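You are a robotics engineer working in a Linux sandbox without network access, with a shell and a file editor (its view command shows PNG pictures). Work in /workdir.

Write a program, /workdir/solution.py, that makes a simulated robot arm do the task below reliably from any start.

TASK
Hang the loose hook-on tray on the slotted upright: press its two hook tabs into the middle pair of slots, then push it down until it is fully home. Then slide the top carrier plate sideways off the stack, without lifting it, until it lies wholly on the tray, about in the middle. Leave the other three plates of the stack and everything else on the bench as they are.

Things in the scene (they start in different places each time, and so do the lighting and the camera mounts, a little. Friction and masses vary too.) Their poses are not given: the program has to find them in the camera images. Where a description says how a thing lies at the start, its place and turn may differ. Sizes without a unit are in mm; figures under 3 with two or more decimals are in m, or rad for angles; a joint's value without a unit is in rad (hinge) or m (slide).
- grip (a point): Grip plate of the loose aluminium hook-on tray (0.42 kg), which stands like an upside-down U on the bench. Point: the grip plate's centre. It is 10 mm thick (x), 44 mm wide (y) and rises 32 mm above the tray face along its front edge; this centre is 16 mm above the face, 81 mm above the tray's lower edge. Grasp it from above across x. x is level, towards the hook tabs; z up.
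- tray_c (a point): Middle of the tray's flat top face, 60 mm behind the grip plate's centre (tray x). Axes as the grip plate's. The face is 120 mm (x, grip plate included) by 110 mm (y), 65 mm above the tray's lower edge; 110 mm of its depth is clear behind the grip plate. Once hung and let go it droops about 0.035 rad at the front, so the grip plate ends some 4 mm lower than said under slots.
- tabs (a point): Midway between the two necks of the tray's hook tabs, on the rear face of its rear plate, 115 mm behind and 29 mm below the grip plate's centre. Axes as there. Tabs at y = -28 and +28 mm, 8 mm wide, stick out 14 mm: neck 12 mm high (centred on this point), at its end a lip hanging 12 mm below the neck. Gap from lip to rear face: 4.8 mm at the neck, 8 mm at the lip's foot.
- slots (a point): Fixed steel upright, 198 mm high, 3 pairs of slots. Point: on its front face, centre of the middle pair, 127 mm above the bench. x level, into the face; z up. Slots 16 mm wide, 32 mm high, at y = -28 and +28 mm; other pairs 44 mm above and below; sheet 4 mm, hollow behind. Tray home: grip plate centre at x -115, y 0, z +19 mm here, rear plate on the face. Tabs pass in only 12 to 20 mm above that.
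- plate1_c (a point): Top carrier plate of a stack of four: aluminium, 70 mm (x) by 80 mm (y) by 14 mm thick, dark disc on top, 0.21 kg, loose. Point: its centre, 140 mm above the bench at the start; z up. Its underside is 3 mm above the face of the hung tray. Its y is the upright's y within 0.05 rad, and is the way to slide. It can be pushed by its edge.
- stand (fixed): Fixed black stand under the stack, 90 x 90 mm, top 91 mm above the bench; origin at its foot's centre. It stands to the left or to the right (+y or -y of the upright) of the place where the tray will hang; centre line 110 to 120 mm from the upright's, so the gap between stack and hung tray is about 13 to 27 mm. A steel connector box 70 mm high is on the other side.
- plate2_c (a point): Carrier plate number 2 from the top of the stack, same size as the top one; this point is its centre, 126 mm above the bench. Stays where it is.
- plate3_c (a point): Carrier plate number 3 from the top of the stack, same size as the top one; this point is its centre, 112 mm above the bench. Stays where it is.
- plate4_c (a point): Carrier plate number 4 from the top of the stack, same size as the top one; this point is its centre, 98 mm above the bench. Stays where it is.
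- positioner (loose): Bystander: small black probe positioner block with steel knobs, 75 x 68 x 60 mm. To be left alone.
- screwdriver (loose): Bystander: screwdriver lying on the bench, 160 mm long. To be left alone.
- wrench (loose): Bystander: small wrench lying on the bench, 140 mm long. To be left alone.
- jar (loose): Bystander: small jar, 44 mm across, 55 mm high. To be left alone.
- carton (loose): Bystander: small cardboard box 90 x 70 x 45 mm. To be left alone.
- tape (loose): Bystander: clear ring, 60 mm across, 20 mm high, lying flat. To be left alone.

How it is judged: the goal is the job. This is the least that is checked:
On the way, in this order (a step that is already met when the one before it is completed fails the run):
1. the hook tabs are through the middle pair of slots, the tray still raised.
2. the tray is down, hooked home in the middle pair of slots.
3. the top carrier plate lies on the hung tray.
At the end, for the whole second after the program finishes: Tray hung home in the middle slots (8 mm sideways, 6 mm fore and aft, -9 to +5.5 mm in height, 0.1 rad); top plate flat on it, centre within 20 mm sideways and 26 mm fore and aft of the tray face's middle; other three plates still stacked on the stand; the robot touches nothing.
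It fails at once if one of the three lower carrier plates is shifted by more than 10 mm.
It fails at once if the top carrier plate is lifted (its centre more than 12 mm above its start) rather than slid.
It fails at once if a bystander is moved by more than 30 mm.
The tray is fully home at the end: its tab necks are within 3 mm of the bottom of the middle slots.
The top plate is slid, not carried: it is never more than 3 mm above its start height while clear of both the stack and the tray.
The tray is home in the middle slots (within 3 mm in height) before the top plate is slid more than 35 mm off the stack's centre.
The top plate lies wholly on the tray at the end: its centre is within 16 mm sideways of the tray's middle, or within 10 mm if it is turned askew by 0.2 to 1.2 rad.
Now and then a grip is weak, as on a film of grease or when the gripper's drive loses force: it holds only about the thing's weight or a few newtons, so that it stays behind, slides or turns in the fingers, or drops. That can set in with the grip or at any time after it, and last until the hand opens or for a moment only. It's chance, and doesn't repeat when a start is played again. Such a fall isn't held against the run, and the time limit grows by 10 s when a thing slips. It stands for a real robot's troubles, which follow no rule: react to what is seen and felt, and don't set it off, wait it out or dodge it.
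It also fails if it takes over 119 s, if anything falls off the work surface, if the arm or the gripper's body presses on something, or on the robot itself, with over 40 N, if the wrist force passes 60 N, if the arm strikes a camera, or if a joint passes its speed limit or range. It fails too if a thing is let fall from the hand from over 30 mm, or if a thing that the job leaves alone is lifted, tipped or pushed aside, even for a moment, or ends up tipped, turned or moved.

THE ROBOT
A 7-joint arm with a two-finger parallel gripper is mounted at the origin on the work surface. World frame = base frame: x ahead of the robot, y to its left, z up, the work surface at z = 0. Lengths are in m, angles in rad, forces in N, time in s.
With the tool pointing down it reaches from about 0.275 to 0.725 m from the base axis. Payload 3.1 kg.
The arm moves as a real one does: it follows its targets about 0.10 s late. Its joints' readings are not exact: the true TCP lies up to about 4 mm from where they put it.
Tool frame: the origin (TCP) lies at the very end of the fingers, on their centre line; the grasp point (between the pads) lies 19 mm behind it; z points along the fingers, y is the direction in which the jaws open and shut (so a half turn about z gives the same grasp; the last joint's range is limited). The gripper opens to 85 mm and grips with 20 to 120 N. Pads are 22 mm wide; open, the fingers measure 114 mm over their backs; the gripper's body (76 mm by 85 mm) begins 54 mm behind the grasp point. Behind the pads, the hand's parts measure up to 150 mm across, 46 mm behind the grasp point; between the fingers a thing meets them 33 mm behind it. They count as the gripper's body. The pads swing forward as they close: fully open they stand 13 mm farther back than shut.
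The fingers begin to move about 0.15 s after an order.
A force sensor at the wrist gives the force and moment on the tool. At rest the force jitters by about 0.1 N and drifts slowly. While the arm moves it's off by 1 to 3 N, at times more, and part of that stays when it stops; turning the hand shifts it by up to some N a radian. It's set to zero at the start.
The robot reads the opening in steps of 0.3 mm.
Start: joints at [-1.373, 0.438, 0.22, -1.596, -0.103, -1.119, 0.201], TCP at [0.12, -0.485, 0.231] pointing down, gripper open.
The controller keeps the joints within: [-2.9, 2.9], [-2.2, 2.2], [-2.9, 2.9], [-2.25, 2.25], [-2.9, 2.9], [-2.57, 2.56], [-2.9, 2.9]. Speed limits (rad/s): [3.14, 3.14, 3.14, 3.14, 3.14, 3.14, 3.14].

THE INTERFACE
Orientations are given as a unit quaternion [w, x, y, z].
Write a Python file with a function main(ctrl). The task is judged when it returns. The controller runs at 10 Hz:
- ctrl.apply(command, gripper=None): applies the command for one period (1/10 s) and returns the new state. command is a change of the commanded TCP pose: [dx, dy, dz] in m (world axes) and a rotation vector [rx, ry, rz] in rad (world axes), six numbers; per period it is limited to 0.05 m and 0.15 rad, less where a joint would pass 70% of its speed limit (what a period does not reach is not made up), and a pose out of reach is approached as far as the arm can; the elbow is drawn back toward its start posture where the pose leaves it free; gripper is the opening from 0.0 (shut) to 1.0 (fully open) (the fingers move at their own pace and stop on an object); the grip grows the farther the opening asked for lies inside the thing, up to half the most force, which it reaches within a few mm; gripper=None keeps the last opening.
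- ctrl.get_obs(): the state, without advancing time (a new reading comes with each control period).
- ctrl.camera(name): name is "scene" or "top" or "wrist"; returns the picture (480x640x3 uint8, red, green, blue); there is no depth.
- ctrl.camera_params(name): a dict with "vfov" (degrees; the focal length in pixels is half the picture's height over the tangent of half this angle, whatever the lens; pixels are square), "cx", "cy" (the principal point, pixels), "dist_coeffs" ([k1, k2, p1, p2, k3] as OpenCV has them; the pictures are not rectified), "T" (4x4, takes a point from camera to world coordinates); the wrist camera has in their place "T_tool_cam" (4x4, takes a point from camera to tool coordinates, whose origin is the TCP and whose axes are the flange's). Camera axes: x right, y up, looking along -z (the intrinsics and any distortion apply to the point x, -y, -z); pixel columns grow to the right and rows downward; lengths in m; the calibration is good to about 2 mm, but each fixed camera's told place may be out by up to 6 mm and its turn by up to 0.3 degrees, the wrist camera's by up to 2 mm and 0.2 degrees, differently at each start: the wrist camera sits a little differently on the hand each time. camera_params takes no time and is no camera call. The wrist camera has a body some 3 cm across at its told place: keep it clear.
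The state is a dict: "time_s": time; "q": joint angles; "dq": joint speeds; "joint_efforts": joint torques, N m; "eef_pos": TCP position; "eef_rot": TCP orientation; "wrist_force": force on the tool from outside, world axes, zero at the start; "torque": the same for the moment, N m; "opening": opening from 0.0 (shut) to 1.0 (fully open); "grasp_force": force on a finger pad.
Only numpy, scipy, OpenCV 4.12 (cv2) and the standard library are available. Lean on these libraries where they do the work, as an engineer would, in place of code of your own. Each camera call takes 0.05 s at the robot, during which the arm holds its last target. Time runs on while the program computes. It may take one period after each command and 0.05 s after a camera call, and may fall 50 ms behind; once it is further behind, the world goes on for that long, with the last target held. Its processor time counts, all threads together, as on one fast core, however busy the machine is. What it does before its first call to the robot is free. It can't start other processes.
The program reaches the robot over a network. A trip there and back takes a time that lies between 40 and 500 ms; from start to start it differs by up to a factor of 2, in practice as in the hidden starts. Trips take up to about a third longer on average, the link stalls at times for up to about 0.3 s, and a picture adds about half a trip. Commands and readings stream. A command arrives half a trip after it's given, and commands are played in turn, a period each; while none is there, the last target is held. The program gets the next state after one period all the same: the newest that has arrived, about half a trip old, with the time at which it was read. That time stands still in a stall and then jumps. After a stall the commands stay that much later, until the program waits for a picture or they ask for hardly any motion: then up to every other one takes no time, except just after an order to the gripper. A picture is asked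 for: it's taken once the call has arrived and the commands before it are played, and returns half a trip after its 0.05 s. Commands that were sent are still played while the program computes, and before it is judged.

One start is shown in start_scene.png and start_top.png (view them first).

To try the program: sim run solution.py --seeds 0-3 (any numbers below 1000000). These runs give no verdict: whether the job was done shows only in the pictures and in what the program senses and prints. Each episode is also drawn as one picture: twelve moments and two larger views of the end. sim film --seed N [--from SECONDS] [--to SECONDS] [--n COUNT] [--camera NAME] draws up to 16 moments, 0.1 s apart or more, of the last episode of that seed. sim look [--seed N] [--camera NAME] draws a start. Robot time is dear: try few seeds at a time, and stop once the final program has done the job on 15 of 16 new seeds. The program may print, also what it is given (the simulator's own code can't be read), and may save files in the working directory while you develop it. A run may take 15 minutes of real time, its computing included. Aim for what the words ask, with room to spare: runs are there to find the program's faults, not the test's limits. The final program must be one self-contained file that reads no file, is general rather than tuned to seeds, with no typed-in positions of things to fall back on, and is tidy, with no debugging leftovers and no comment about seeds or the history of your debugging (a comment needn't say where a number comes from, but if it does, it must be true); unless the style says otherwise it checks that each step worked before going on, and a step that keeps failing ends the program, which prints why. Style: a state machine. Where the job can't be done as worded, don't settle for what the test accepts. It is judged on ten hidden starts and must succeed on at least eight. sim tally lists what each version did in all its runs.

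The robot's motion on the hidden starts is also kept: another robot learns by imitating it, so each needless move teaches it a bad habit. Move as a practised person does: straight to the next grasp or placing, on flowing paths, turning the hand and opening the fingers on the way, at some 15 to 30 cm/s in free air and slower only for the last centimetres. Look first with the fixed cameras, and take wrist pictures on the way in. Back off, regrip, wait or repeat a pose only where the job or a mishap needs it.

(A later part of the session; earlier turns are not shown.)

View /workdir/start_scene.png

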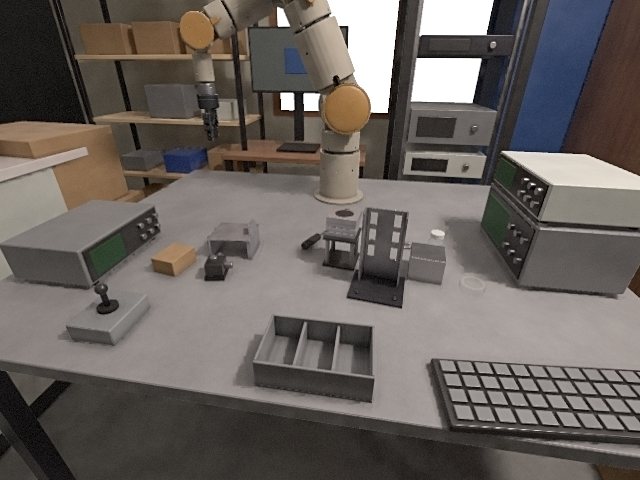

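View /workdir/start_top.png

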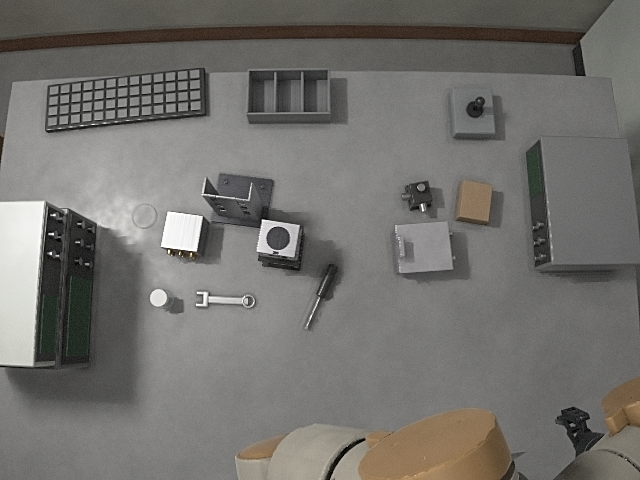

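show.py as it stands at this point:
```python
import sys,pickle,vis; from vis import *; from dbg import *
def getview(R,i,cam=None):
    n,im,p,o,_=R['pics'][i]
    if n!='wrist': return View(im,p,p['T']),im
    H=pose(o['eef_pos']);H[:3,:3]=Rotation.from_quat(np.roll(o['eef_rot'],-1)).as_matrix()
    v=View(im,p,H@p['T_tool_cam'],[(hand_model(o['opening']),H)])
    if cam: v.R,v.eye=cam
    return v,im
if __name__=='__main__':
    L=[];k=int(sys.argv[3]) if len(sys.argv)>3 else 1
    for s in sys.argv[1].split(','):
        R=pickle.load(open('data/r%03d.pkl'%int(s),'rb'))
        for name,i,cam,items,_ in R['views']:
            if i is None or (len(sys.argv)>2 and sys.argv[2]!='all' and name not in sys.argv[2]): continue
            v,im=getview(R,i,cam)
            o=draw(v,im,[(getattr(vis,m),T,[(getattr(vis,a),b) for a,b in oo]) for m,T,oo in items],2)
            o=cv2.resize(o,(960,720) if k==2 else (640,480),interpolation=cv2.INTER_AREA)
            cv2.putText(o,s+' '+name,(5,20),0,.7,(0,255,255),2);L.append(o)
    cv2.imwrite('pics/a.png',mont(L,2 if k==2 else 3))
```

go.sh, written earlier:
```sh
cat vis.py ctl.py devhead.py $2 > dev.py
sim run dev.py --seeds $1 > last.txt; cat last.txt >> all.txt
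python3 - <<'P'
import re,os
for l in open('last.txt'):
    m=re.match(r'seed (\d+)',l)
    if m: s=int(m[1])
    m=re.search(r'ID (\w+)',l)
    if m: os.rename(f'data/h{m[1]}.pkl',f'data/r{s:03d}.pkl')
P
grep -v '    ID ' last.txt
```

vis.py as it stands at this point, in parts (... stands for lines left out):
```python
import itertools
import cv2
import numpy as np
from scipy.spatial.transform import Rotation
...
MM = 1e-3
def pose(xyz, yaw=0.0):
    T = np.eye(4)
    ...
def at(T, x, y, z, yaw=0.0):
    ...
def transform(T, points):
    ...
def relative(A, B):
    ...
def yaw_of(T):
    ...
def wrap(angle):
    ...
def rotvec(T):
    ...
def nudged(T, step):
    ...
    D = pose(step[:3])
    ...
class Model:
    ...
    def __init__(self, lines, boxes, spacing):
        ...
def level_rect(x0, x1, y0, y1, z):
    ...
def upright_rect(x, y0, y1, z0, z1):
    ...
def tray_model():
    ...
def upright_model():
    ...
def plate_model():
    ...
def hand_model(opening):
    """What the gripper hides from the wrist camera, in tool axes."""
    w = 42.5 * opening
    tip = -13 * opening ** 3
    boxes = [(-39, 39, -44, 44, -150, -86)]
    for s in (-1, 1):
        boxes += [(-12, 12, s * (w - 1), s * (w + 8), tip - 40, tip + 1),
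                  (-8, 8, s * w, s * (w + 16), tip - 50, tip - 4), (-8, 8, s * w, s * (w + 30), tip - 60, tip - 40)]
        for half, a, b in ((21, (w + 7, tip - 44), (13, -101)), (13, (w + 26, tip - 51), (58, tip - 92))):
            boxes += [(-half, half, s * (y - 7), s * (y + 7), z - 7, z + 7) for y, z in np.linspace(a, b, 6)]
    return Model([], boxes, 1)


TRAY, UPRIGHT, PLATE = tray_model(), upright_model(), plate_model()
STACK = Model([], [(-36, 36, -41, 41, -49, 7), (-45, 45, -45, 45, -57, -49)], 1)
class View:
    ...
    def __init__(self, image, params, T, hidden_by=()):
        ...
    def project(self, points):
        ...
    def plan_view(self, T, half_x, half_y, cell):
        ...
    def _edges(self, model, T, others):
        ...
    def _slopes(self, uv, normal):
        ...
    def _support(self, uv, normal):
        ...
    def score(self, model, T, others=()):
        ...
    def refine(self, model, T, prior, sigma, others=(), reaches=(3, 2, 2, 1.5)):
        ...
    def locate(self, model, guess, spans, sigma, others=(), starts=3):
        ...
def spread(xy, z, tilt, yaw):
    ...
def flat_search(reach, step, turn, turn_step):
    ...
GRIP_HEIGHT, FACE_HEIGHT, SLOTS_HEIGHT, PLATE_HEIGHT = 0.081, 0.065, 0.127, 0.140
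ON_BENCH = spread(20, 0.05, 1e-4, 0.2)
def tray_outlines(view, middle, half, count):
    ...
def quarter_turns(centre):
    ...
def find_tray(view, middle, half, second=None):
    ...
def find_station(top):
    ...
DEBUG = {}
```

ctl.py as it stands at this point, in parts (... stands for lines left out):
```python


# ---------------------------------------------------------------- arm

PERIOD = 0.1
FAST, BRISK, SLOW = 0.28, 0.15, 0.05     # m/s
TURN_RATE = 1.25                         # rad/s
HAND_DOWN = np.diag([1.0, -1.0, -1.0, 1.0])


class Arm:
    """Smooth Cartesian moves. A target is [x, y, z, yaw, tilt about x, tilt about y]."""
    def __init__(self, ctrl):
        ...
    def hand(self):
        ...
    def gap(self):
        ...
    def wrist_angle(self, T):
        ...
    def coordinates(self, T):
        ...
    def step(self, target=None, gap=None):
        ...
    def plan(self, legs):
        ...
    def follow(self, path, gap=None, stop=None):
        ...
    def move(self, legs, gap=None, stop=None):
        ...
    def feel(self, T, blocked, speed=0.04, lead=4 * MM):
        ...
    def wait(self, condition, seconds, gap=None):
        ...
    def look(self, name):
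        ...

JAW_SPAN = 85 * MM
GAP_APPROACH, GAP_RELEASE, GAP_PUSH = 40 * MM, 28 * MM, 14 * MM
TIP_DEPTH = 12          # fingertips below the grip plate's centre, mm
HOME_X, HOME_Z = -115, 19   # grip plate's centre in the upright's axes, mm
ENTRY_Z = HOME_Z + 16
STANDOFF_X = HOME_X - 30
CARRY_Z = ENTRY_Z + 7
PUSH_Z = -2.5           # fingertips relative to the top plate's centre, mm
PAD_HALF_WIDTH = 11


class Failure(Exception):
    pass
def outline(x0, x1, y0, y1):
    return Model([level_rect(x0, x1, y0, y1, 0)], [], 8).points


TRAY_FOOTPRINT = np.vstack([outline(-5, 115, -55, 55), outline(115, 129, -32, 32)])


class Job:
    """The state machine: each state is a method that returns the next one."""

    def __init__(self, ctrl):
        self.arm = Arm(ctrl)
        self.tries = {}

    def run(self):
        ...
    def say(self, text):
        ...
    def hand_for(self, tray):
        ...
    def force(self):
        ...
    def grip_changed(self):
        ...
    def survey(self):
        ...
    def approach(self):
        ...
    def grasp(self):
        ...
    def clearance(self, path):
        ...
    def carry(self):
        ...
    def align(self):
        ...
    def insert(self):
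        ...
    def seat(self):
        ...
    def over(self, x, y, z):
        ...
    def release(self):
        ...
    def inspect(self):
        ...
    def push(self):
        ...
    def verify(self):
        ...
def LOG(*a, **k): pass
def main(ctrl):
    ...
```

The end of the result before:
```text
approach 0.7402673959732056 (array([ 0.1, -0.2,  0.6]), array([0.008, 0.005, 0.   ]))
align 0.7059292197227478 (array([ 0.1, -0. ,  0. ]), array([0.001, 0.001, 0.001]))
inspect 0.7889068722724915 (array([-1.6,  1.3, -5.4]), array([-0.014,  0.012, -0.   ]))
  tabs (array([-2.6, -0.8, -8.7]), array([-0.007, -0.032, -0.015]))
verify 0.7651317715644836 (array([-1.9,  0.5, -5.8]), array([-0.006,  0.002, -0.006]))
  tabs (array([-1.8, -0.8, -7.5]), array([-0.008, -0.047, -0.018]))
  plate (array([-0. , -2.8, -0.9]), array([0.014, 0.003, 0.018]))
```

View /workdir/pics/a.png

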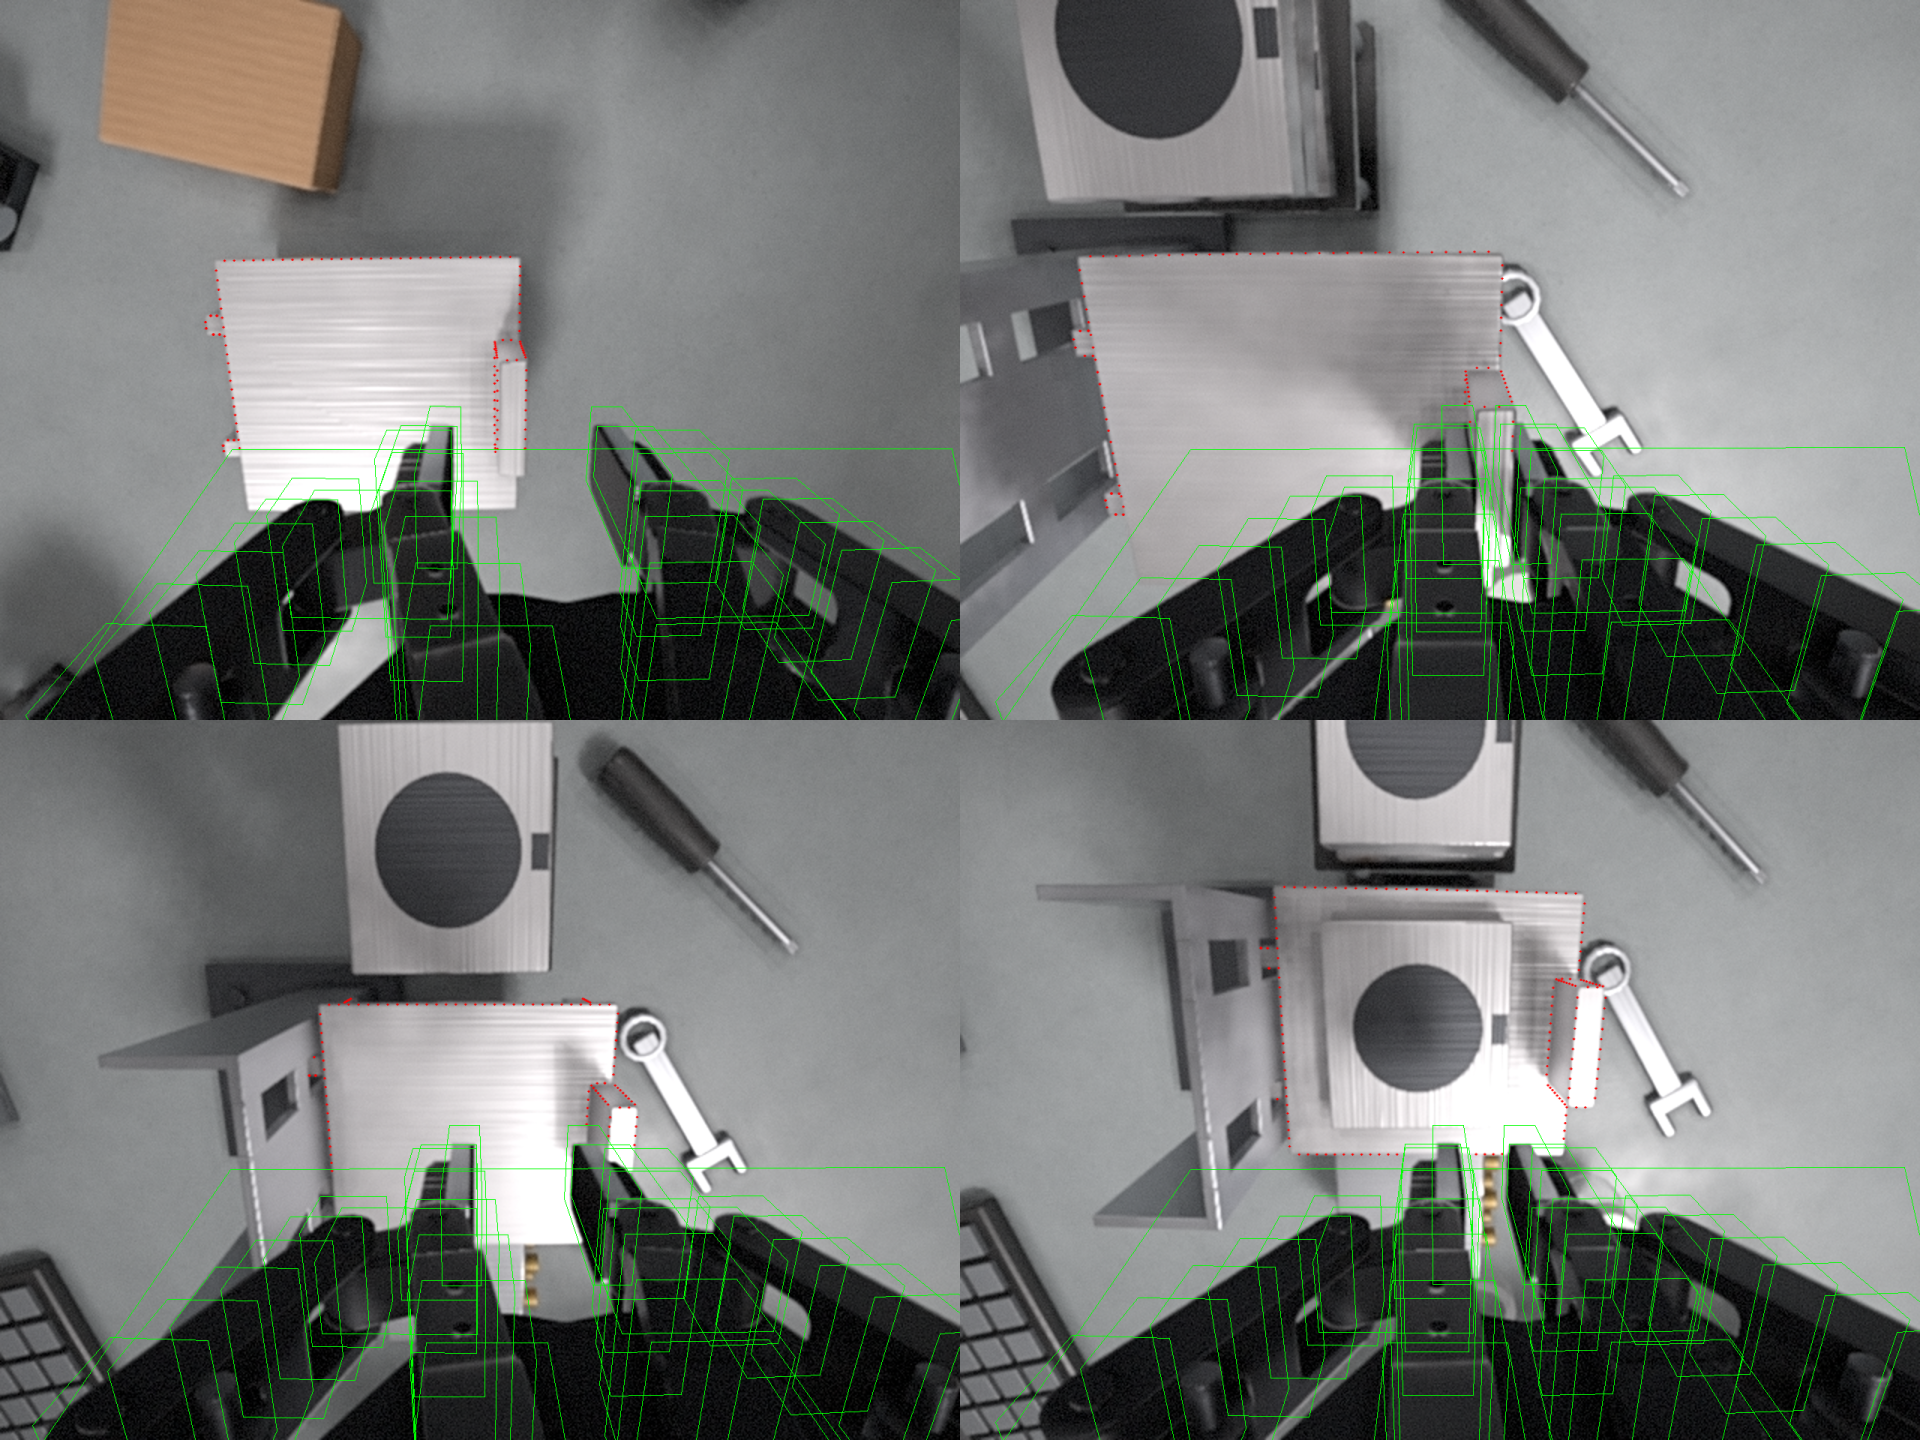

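```bash
cd /workdir; python3 - <<'E'
s=open('vis.py').read()
s=s.replace("boxes = [(-39, 39, -44, 44, -150, -86)]","boxes = [(-22, 22, -44, 44, -150, -87)]").replace("(21, (w + 7, tip - 44), (13, -101))","(20, (w + 7, tip - 58), (13, -101))")
open('vis.py','w').write(s)
s=open('ctl.py').read()
a=s.index('    def feel(');b=s.index('    def wait(')
s=s[:a]+'''    def feel(self, T, blocked, lead):
        """Go straight to T, slowing down as the command gets `lead` ahead of the last reading,
        so that late readings cannot build up force. Returns False as soon as blocked() holds."""
        start, end = self.target, self.coordinates(T)
        length = max(np.linalg.norm(end[:3] - start[:3]), 1e-6)
        way = (end[:3] - start[:3]) / length
        done, idle = 0.0, 0
        while not blocked():
            reached = (self.obs["eef_pos"] - start[:3]) @ way
            if done >= length and reached > length - 1.5 * MM:
                return True
            if idle > 12:
                break
            advance = np.clip(0.22 * (min(reached, done) + lead - done), 0, length - done)
            idle = idle + 1 if advance < 0.05 * MM else 0
            done = min(done + advance + 1e-9, length)
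            self.step(start + (end - start) * done / length)
        return False

'''+s[b:]
a=s.index('class Job:');b=s.index('def LOG')
s=s[:a]+'''def hung(upright):
    """Where the tray comes to rest in the middle slots: it droops about its rear plate's lower edge."""
    return at(nudged(at(upright, 0, 0, HOME_Z - 81), np.array([0, 0, 0, 0, -0.035, 0])), HOME_X, 0, 81)


class Job:
    """The state machine: each state is a method that returns the next one."""

    def __init__(self, ctrl):
        self.arm = Arm(ctrl)
        self.tries = {}

    def run(self):
        state = self.survey
        while state:
            self.tries[state.__name__] = self.tries.get(state.__name__, 0) + 1
            if self.tries[state.__name__] > 5:
                raise Failure(f"the step '{state.__name__}' keeps failing")
            self.say(state.__name__)
            state = state()

    def say(self, text):
        print(f"{self.arm.obs['time_s']:5.1f} s  {text}")

    def hand_for(self, tray):
        return tray @ np.linalg.inv(self.held)

    def over(self, x, y, z):
        """The hand, turned as it hangs the tray, at x, y, z mm in the upright's axes."""
        return at(self.upright, x, y, z, self.turn) @ HAND_DOWN

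    def grip_place(self):
        """The held grip plate's centre in the upright's axes, mm."""
        return relative(self.upright, self.arm.hand @ self.held)[:3, 3] / MM

    def force(self):
        """Change of the wrist force since self.rest_force, in the upright's axes."""
        return (self.arm.obs["wrist_force"] - self.rest_force) @ self.upright[:3, :3]

    def grip_changed(self):
        return not 7 * MM < self.arm.gap < 12 * MM or self.arm.obs["grasp_force"] < 25

    def survey(self):
        top, scene = self.arm.look("top"), self.arm.look("scene")
        self.arm.target = self.arm.coordinates(self.arm.hand)
        self.plate, self.upright, station_score = find_station(top)
        self.tray, tray_score = find_tray(top, (0.35, 0.0), 0.6, scene)
        self.top_tray = self.tray
        self.side = np.sign(relative(self.upright, self.plate)[1, 3])
        LOG('survey', tray=self.tray, U=self.upright, P=relative(self.upright, self.plate), s=(station_score, tray_score))
        return self.approach

    def approach(self):
        arm = self.arm
        for self.turn in (-np.pi / 2, np.pi / 2):
            self.held = np.linalg.inv(at(np.eye(4), 0, 0, -TIP_DEPTH, self.turn) @ HAND_DOWN)
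            if abs(arm.wrist_angle(self.hand_for(self.tray))) < 2.65:
                break
        arm.move([(self.hand_for(at(self.tray, 0, 0, 55)), FAST)], GAP_APPROACH)
        view = arm.look("wrist")
        tray, score = view.locate(TRAY, self.tray, flat_search(16, 1.5, 0.04, 0.02), spread(20, 4, 0.004, 0.1))
        LOG('approach', view, [(TRAY, tray, ())], s=score, d=relative(self.tray, tray), turn=self.turn)
        self.tray = pose(tray[:3, 3], yaw_of(tray))
        if self.top_tray is not None:
            shift = pose([*(tray - self.top_tray)[:2, 3], 0])
            self.upright, self.plate, self.top_tray = shift @ self.upright, shift @ self.plate, None
        return self.grasp

    def grasp(self):
        arm = self.arm
        path = arm.plan([(self.hand_for(at(self.tray, 0, 0, 28)), BRISK), (self.hand_for(self.tray), 0.1)])
        arm.follow(path[:-1])
        arm.step(path[-1], gap=0.0)
        arm.wait(lambda: not self.grip_changed() or arm.gap < 5 * MM, 2)
        return self.carry

    def clearance(self, xy, yaw):
        """Least level distance of the tray, along a route, from the stack and the upright."""
        x, y, c, s = *TRAY_FOOTPRINT[:, :2].T, np.cos(yaw)[:, None], np.sin(yaw)[:, None]
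        points = np.stack([xy[:, :1] + c * x - s * y, xy[:, 1:] + s * x + c * y], -1)
        least = []
        for T, half in ((self.plate, (47, 43)), (at(self.upright, 22, 0, 0), (22, 50))):
            outside = np.maximum(np.abs((points - T[:2, 3]) @ T[:2, :2]) - np.array(half) * MM, 0)
            least.append(np.sqrt(np.square(outside).sum(-1).min()))
        return min(least)

    def route(self, start, end):
        """The quickest Bezier curve from start to end that keeps the tray clear and in reach."""
        t = np.linspace(0, 1, 25)[:, None]
        ahead, left = end[:2, 0], end[:2, 1]
        turn = wrap(yaw_of(end) - yaw_of(start))
        enough = min(self.clearance(end[None, :2, 3], np.array([yaw_of(end)])) - 2 * MM, 13 * MM)
        options = []
        for pull, back, wide, share in itertools.product((0, 0.08, 0.16), (0.1, 0.16, 0.22), (0, 0.03, 0.06, 0.1),
                                                         (0.85, 0.6, 0.4)):
            a, d = start[:2, 3], end[:2, 3]
            c = d - back * ahead - wide * self.side * left
            b = (a + c) / 2 - pull * ahead + (a - c) * 0.15
            xy = (1 - t) ** 3 * a + 3 * t * (1 - t) ** 2 * b + 3 * t ** 2 * (1 - t) * c + t ** 3 * d
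            steps = np.linalg.norm(np.diff(xy, axis=0), axis=1)
            yaw = yaw_of(start) + turn * np.minimum(np.r_[0, steps.cumsum()] / steps.sum() / share, 1)
            if np.linalg.norm(xy, axis=1).min() > min(0.285, np.linalg.norm(a) - MM):
                options.append((np.maximum(steps / CARRY, np.abs(np.diff(yaw)) / TURN_RATE).sum(), xy, yaw))
        best = None
        for _, xy, yaw in sorted(options, key=lambda o: o[0]):
            clear = self.clearance(xy, yaw)
            if best is None or clear > best[0]:
                best = clear, xy, yaw
            if clear >= enough:
                break
        clear, xy, yaw = best
        LOG('route', clear=clear, enough=enough, r=np.linalg.norm(xy, axis=1).min())
        return [pose([*p, end[2, 3]], angle) for p, angle in zip(xy, yaw)]

    def carry(self):
        arm = self.arm
        standoff = at(self.upright, STANDOFF_X, -6 * self.side, CARRY_Z)
        legs = [(T, np.clip(2.5 * np.linalg.norm((T - standoff)[:3, 3]), 0.1, CARRY))
                for T in self.route(self.tray, standoff)]
        legs[0] = legs[0][0], 0.2
        path = arm.plan([(self.hand_for(T), speed) for T, speed in legs])
        if not arm.follow(path, stop=self.grip_changed):
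            return self.rescue
        return self.align

    def rescue(self):
        for _ in range(3):
            self.arm.wait(lambda: False, 0.5)
            view = self.arm.look("wrist")
            LOG('rescue', view, [(TRAY, self.arm.hand @ self.held, ())], gap=self.arm.gap, f=self.arm.obs['grasp_force'])
        self.arm.look("scene"); self.arm.look("top")
        raise Failure("slip")

    def align(self):
        arm = self.arm
        view = arm.look("wrist")
        tray, tray_score = view.locate(TRAY, arm.hand @ self.held, {1: (4 * MM, 2 * MM), 2: (4 * MM, 2 * MM),
                                       3: (0.04, 0.04), 4: (0.08, 0.02)}, np.array([2 * MM, 5 * MM, 5 * MM, 0.05, 0.08, 0.02]))
        others = [(TRAY, tray), (STACK, self.plate)]
        upright, score = view.locate(UPRIGHT, self.upright, {**flat_search(10, 1.25, 0.03, 0.03), 2: (3 * MM, 3 * MM)},
                                     spread(8, 3, 0.003, 0.03), others, starts=4)
        LOG('align', view, [(TRAY, tray, ()), (UPRIGHT, upright, others)], s=(tray_score, score),
            held=relative(arm.hand @ self.held, tray), d=relative(self.upright, upright))
        if tray_score < 0.5:
            return self.rescue
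        self.held = relative(arm.hand, tray)
        self.plate = upright @ relative(self.upright, self.plate)
        self.upright = upright
        self.rest_force = arm.obs["wrist_force"]
        return self.insert

    def insert(self):
        arm = self.arm
        arm.follow(arm.plan([(self.hand_for(at(self.upright, HOME_X - 17, 0, ENTRY_Z)), SLOW)]))
        ok = arm.feel(self.hand_for(at(self.upright, HOME_X - 1.5, 0, ENTRY_Z)), lambda: self.force()[0] < -6, 10 * MM)
        LOG('insert', ok=ok, f=self.force(), at=self.grip_place())
        if self.grip_place()[0] < HOME_X - 5:
            raise Failure("blocked")
        return self.seat

    def seat(self):
        arm = self.arm
        x = HOME_X - 1.5
        bottomed = lambda: self.force()[2] > 10
        ok = arm.feel(self.hand_for(at(self.upright, x, 0, HOME_Z - 1.5)), bottomed, 9 * MM)
        LOG('seat', ok=ok, f=self.force(), at=self.grip_place())
        if ok:
            ok = arm.feel(self.hand_for(at(self.upright, x, 0, HOME_Z - 9)), bottomed, 3 * MM)
            LOG('seat', ok=ok, f=self.force(), at=self.grip_place())
        return self.release

    def release(self):
        arm = self.arm
        arm.wait(lambda: False, 0.3, gap=GAP_RELEASE)
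        camera_side = np.sign(self.turn)
        arm.move([(self.over(HOME_X, 0, 48), BRISK), (self.over(-80, 50 * self.side - 55 * camera_side, 65), FAST)])
        return self.inspect

    def inspect(self):
        view = self.arm.look("wrist")
        tray = hung(self.upright)
        upright, su = view.locate(UPRIGHT, self.upright, {**flat_search(3, 1.5, 0, 1), 2: (2 * MM, 2 * MM)},
                                  spread(4, 3, 0.003, 0.02), [(TRAY, tray), (STACK, self.plate)])
        plate, sp = view.locate(PLATE, self.plate, flat_search(8, 2, 0.04, 0.04), spread(10, 4, 0.003, 0.1))
        tray, st = view.locate(TRAY, tray, {0: (2 * MM, 2 * MM), 1: (6 * MM, 1.5 * MM), 2: (6 * MM, 2 * MM)},
                               spread(5, 8, 0.02, 0.02), [(STACK, plate), (UPRIGHT, upright)])
        LOG('inspect', view, [(TRAY, tray, [(STACK, plate), (UPRIGHT, upright)]), (UPRIGHT, upright, [(TRAY, tray), (STACK, plate)]), (PLATE, plate, ())], s=(su, sp, st),
            dU=relative(self.upright, upright), tabs=relative(upright, at(tray, 115, 0, -29)), P=relative(upright, plate), PUz=[1e3*plate[2, 3], 1e3*upright[2,3]])
        self.upright, self.plate, self.tray = upright, plate, tray
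        return self.push

    def push(self):
        arm, side = self.arm, self.side
        x, y, z = relative(self.upright, self.plate)[:3, 3] / MM
        goal = relative(self.upright, at(self.tray, 60, 0, 0))[1, 3] / MM
        x, z, behind = min(x, -57), z + PUSH_Z, side * (40 + PAD_HALF_WIDTH)
        arm.move([(self.over(x, y + behind + 12 * side, z + 28), FAST), (self.over(x, y + behind + 9 * side, z), 0.1),
                  (self.over(x, y + behind - 4 * side, z), 0.04), (self.over(-57, goal + behind, z), 0.07),
                  (self.over(-58, goal + behind + 5 * side, z + 6), SLOW), (self.over(-70, goal + behind + 5 * side, 45), BRISK),
                  (self.over(-80, goal - 30 * np.sign(self.turn), 70), FAST)], GAP_PUSH)
        return self.verify

    def verify(self):
        view = self.arm.look("wrist")
        guess = nudged(at(self.tray, 60, 0, -9), np.zeros(6))
        plate, sp = view.locate(PLATE, guess, flat_search(24, 2, 0.2, 0.05), spread(30, 3, 0.01, 0.3))
        tray, st = view.locate(TRAY, self.tray, flat_search(4, 2, 0, 1), spread(5, 3, 0.02, 0.02), [(PLATE, plate), (UPRIGHT, self.upright)])
        LOG('verify', view, [(TRAY, tray, [(PLATE, plate)]), (PLATE, plate, ())], s=(sp, st), P=relative(at(tray, 60, 0, -9), plate),
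            tabs=relative(self.upright, at(tray, 115, 0, -29)))
        return None


'''+s[b:]
s=s.replace("FAST, BRISK, SLOW = 0.28, 0.15, 0.05 ","FAST, CARRY, BRISK, SLOW = 0.28, 0.25, 0.15, 0.05 ").replace("CARRY_Z = ENTRY_Z + 7","CARRY_Z = ENTRY_Z + 4")
open('ctl.py','w').write(s)
E
bash go.sh 1-6; python3 show.py 1,2,3,4,5,6 align
```

View /workdir/pics/a.png

```text
seed 1: ran (26.7 s, 0.82 s of it while the program computed)
  peaks (forces smoothed over 0.04 s; joint_speed as a share of its limit): {'wrist_N': 15.03, 'joint_speed': 0.28}
  printed:
      0.0 s  survey
         survey tray=[ 586.4 -250.    81. ][ 0.    0.   -1.69] U=[673.9 215.7 127. ][ 0.    -0.     0.201] P=[ -53.5 -119.5   13. ][-0.     0.    -0.015] s=[0.652 0.662]
      1.4 s  approach
         approach s=0.583 d=[ 6.5  5.9 -1.2][ 0.001  0.004 -0.001] turn=1.571
      5.1 s  grasp
      6.8 s  carry
         route clear=0.015 enough=0.013 r=0.438
     10.2 s  align
         align s=[0.592 0.552] held=[-0.4  0.1  1.9][0.003 0.034 0.002] d=[-2.4  2.2  0. ][0.002 0.001 0.006]
     11.2 s  insert
         insert ok=True f=[-0.386 -0.074 -0.233] at=[-117.344   -0.07    34.735]
     14.4 s  seat
         seat ok=True f=[ 5.501 -0.06   3.081] at=[-115.449   -0.01    18.593]
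         seat ok=False f=[ 5.027  0.899 10.716] at=[-115.337    0.051   16.059]
     18.1 s  release
     19.4 s  inspect
         inspect s=[0.631 0.86  0.713] dU=[ 1.5 -3.   0.5][ 0.005 -0.002  0.004] tabs=[-2.1  1.8 -8.7][-0.008 -0.066 -0.008] P=[ -54.2 -120.3   12.4][-0.005  0.002 -0.032] PUz=[138.937 127.503]
     20.4 s  push
     24.1 s  verify
         verify s=[0.862 0.728] P=[ 2.2 -7.4 -1. ][-0.009 -0.006  0.01 ] tabs=[-2.   3.7 -9.9][ 0.003 -0.056 -0.004]
seed 2: ran (23.67 s, 0.86 s of it while the program computed)
  peaks (forces smoothed over 0.04 s; joint_speed as a share of its limit): {'wrist_N': 12.11, 'joint_speed': 0.38}
  printed:
      0.0 s  survey
         survey tray=[ 390.  -342.3   81. ][0.    0.    0.898] U=[641.7 162.4 127. ][-0.    -0.    -0.157] P=[ -56.5 -114.    13. ][ 0.     0.    -0.029] s=[0.593 0.587]
      1.1 s  approach
         approach s=0.749 d=[-2.6  4.4 -1.7][-0.    -0.002  0.006] turn=-1.571
      4.0 s  grasp
      5.5 s  carry
         route clear=0.014 enough=0.013 r=0.342
      9.3 s  align
         align s=[0.759 0.582] held=[1.  0.2 1. ][-0.014  0.005 -0.004] d=[ 0.   4.1 -1.1][0.001 0.002 0.009]
     10.1 s  insert
         insert ok=True f=[-0.136  0.332  0.158] at=[-117.219   -0.294   35.086]
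     12.9 s  seat
         seat ok=True f=[-7.79   1.758  8.79 ] at=[-116.556    0.013   18.697]
         seat ok=False f=[-9.145  2.265 11.436] at=[-116.674    0.106   18.394]
     15.2 s  release
     16.3 s  inspect
         inspect s=[0.618 0.806 0.707] dU=[-0.9 -0.2  0.9][ 0.003 -0.001 -0.005] tabs=[ -1.8  -0.4 -10.9][ 0.005 -0.031 -0.004] P=[ -56.  -113.6   12.8][-0.003  0.001 -0.024] PUz=[139.176 126.787]
     17.1 s  push
     21.2 s  verify
         verify s=[0.766 0.641] P=[-1.7 -0.  -1.8][-0.006  0.002 -0.001] tabs=[ -1.9   0.3 -11.2][ 0.012 -0.03  -0.002]
seed 3: ran (24.9 s, 0.85 s of it while the program computed)
  peaks (forces smoothed over 0.04 s; joint_speed as a share of its limit): {'wrist_N': 16.93, 'joint_speed': 0.41}
  printed:
      0.0 s  survey
         survey tray=[ 372.9 -224.    81. ][-0.     0.     1.058] U=[648.9 157.  127. ][-0.    -0.     0.039] P=[ -49.2 -118.1   13. ][ 0.     0.    -0.019] s=[0.608 0.627]
      1.4 s  approach
         approach s=0.708 d=[ 5.8  1.2 -1. ][-0.003 -0.001 -0.007] turn=-1.571
      4.6 s  grasp
      6.2 s  carry
         route clear=0.016 enough=0.013 r=0.37
      9.2 s  align
         align s=[0.734 0.527] held=[ 1.4 -1.4  3. ][-0.004  0.014  0.003] d=[2.7 3.8 1.1][ 0.002 -0.001  0.016]
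     10.2 s  insert
         insert ok=True f=[0.013 0.027 0.21 ] at=[-117.353   -0.154   35.074]
     13.4 s  seat
         seat ok=True f=[-10.314   0.001   9.529] at=[-116.831   -0.306   18.672]
         seat ok=False f=[-11.567   0.027  11.707] at=[-116.961   -0.339   18.438]
     16.1 s  release
     17.2 s  inspect
         inspect s=[0.66  0.869 0.676] dU=[-0.6 -0.2  0.3][ 0.002 -0.001  0.001] tabs=[ -1.8  -0.6 -10.5][-0.001 -0.044 -0.008] P=[ -53.2 -119.4   11.6][-0.002  0.001 -0.027] PUz=[139.394 128.347]
     18.1 s  push
     22.3 s  verify
         verify s=[0.85  0.646] P=[ 1.  -1.5 -0.7][-0.019  0.009  0.008] tabs=[ -1.6  -0.2 -10.4][ 0.015 -0.052 -0.006]
seed 4: ran (24.02 s, 0.85 s of it while the program computed)
  peaks (forces smoothed over 0.04 s; joint_speed as a share of its limit): {'wrist_N': 11.27, 'joint_speed': 0.24}
  printed:
      0.0 s  survey
         survey tray=[ 411.7 -142.    81. ][-0.    -0.    -1.988] U=[637.  169.8 127. ][-0.     0.    -0.173] P=[ -50.7 -114.3   13. ][ 0.    -0.    -0.013] s=[0.595 0.761]
      1.0 s  approach
         approach s=0.736 d=[-4.9  6.7 -3.9][-0.003 -0.004  0.004] turn=1.571
      4.4 s  grasp
      6.0 s  carry
         route clear=0.014 enough=0.013 r=0.37
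      9.0 s  align
         align s=[0.628 0.669] held=[-0.2 -2.1 -4.9][ 0.007 -0.036  0.012] d=[-4.2  2.7 -1. ][0.    0.003 0.016]
      9.7 s  insert
         insert ok=True f=[-0.169  0.073 -0.202] at=[-117.311    1.646   34.65 ]
     12.5 s  seat
         seat ok=True f=[ 6.429 -0.286  3.367] at=[-115.756    1.931   18.604]
         seat ok=False f=[ 4.399 -0.862 10.806] at=[-115.396    1.721   14.352]
     16.2 s  release
     17.6 s  inspect
         inspect s=[0.62  0.853 0.729] dU=[-0.2  0.7  1.6][ 0.003 -0.001  0.   ] tabs=[ -1.1   2.  -11.7][-0.01  -0.057 -0.006] P=[ -50.7 -115.5    9.5][-0.002  0.001 -0.017] PUz=[136.99  127.666]
     18.2 s  push
     21.8 s  verify
         verify s=[0.877 0.679] P=[ 5.1 -3.7 -1.2][-0.006 -0.012  0.007] tabs=[ -2.    1.2 -12.5][ 0.003 -0.044 -0.004]
seed 5: ran (24.99 s, 0.79 s of it while the program computed)
  peaks (forces smoothed over 0.04 s; joint_speed as a share of its limit): {'wrist_N': 19.51, 'joint_speed': 0.36}
  printed:
      0.0 s  survey
         survey tray=[ 431.8 -401.    81. ][ 0.    -0.     1.102] U=[691.3  86.4 127. ][-0.     0.    -0.083] P=[-57.5 112.5  13. ][ 0.    -0.     0.017] s=[0.643 0.646]
      1.4 s  approach
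         approach s=0.762 d=[ 2.7 -5.  -1.7][ 0.001 -0.002 -0.001] turn=-1.571
      4.4 s  grasp
      6.1 s  carry
         route clear=0.016 enough=0.013 r=0.472
      9.4 s  align
         align s=[0.752 0.593] held=[ 1.  -2.5  3.9][0.    0.026 0.002] d=[-1.   3.4 -1.3][-0.001 -0.     0.01 ]
     10.4 s  insert
         insert ok=True f=[-1.805  0.201  0.262] at=[-117.702   -1.357   35.109]
     13.7 s  seat
         seat ok=False f=[-13.528  -0.044  11.632] at=[-117.67    -1.742   20.111]
     16.6 s  release
     17.9 s  inspect
         inspect s=[0.676 0.894 0.589] dU=[-1.8  2.9  0.9][ 0.001 -0.001 -0.001] tabs=[ -1.4  -1.4 -12.6][ 0.012 -0.033  0.   ] P=[-58.2 113.6  12. ][-0.001  0.002  0.021] PUz=[138.686 126.642]
     18.9 s  push
     22.4 s  verify
         verify s=[0.794 0.706] P=[ 0.4  6.3 -2.1][0.001 0.015 0.002] tabs=[ -2.5  -4.2 -10.6][ 0.01  -0.049 -0.002]
seed 6: ran (22.28 s, 0.82 s of it while the program computed)
  peaks (forces smoothed over 0.04 s; joint_speed as a share of its limit): {'wrist_N': 22.18, 'joint_speed': 0.35}
  printed:
      0.0 s  survey
         survey tray=[ 441.  -262.8   81. ][-0.     0.     0.595] U=[575.1  47.1 127. ][-0.    -0.    -0.031] P=[-48.7 115.6  13. ][ 0.     0.    -0.023] s=[0.632 0.684]
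      0.9 s  approach
         approach s=0.747 d=[5.5 0.5 0.1][-0.    -0.004  0.004] turn=-1.571
      4.1 s  grasp
      5.6 s  carry
         route clear=0.016 enough=0.013 r=0.387
      8.1 s  align
         align s=[0.74  0.586] held=[0.6 1.6 1.2][-0.009  0.005 -0.005] d=[1.1 3.4 1.9][ 0.002 -0.    -0.003]
      8.8 s  insert
         insert ok=True f=[ 0.114  0.064 -0.107] at=[-117.194    0.178   35.024]
     11.5 s  seat
         seat ok=True f=[-1.992  0.525  3.004] at=[-116.346    0.229   18.295]
         seat ok=False f=[-6.341  2.253 10.064] at=[-116.657    0.267   17.614]
     14.3 s  release
     15.7 s  inspect
         inspect s=[0.707 0.829 0.758] dU=[-0.5  1.  -0.2][ 0.003 -0.002  0.   ] tabs=[ -1.5   0.1 -10.5][ 0.004 -0.048  0.001] P=[-49.6 115.3  11.9][-0.004  0.002 -0.026] PUz=[141.124 128.764]
     16.5 s  push
     19.9 s  verify
         verify s=[0.869 0.697] P=[ 9.2  7.1 -0.9][0.007 0.001 0.006] tabs=[ -2.5  -0.9 -10.3][-0.005 -0.048 -0.002]
seed 1 drawn, picture: /workdir/pics/film_32_1.png
seed 2 drawn, picture: /workdir/pics/film_32_2.png
seed 3 drawn, picture: /workdir/pics/film_32_3.png
seed 4 drawn, picture: /workdir/pics/film_32_4.png
seed 5 drawn, picture: /workdir/pics/film_32_5.png
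seed 6 drawn, picture: /workdir/pics/film_32_6.png
6 run
```

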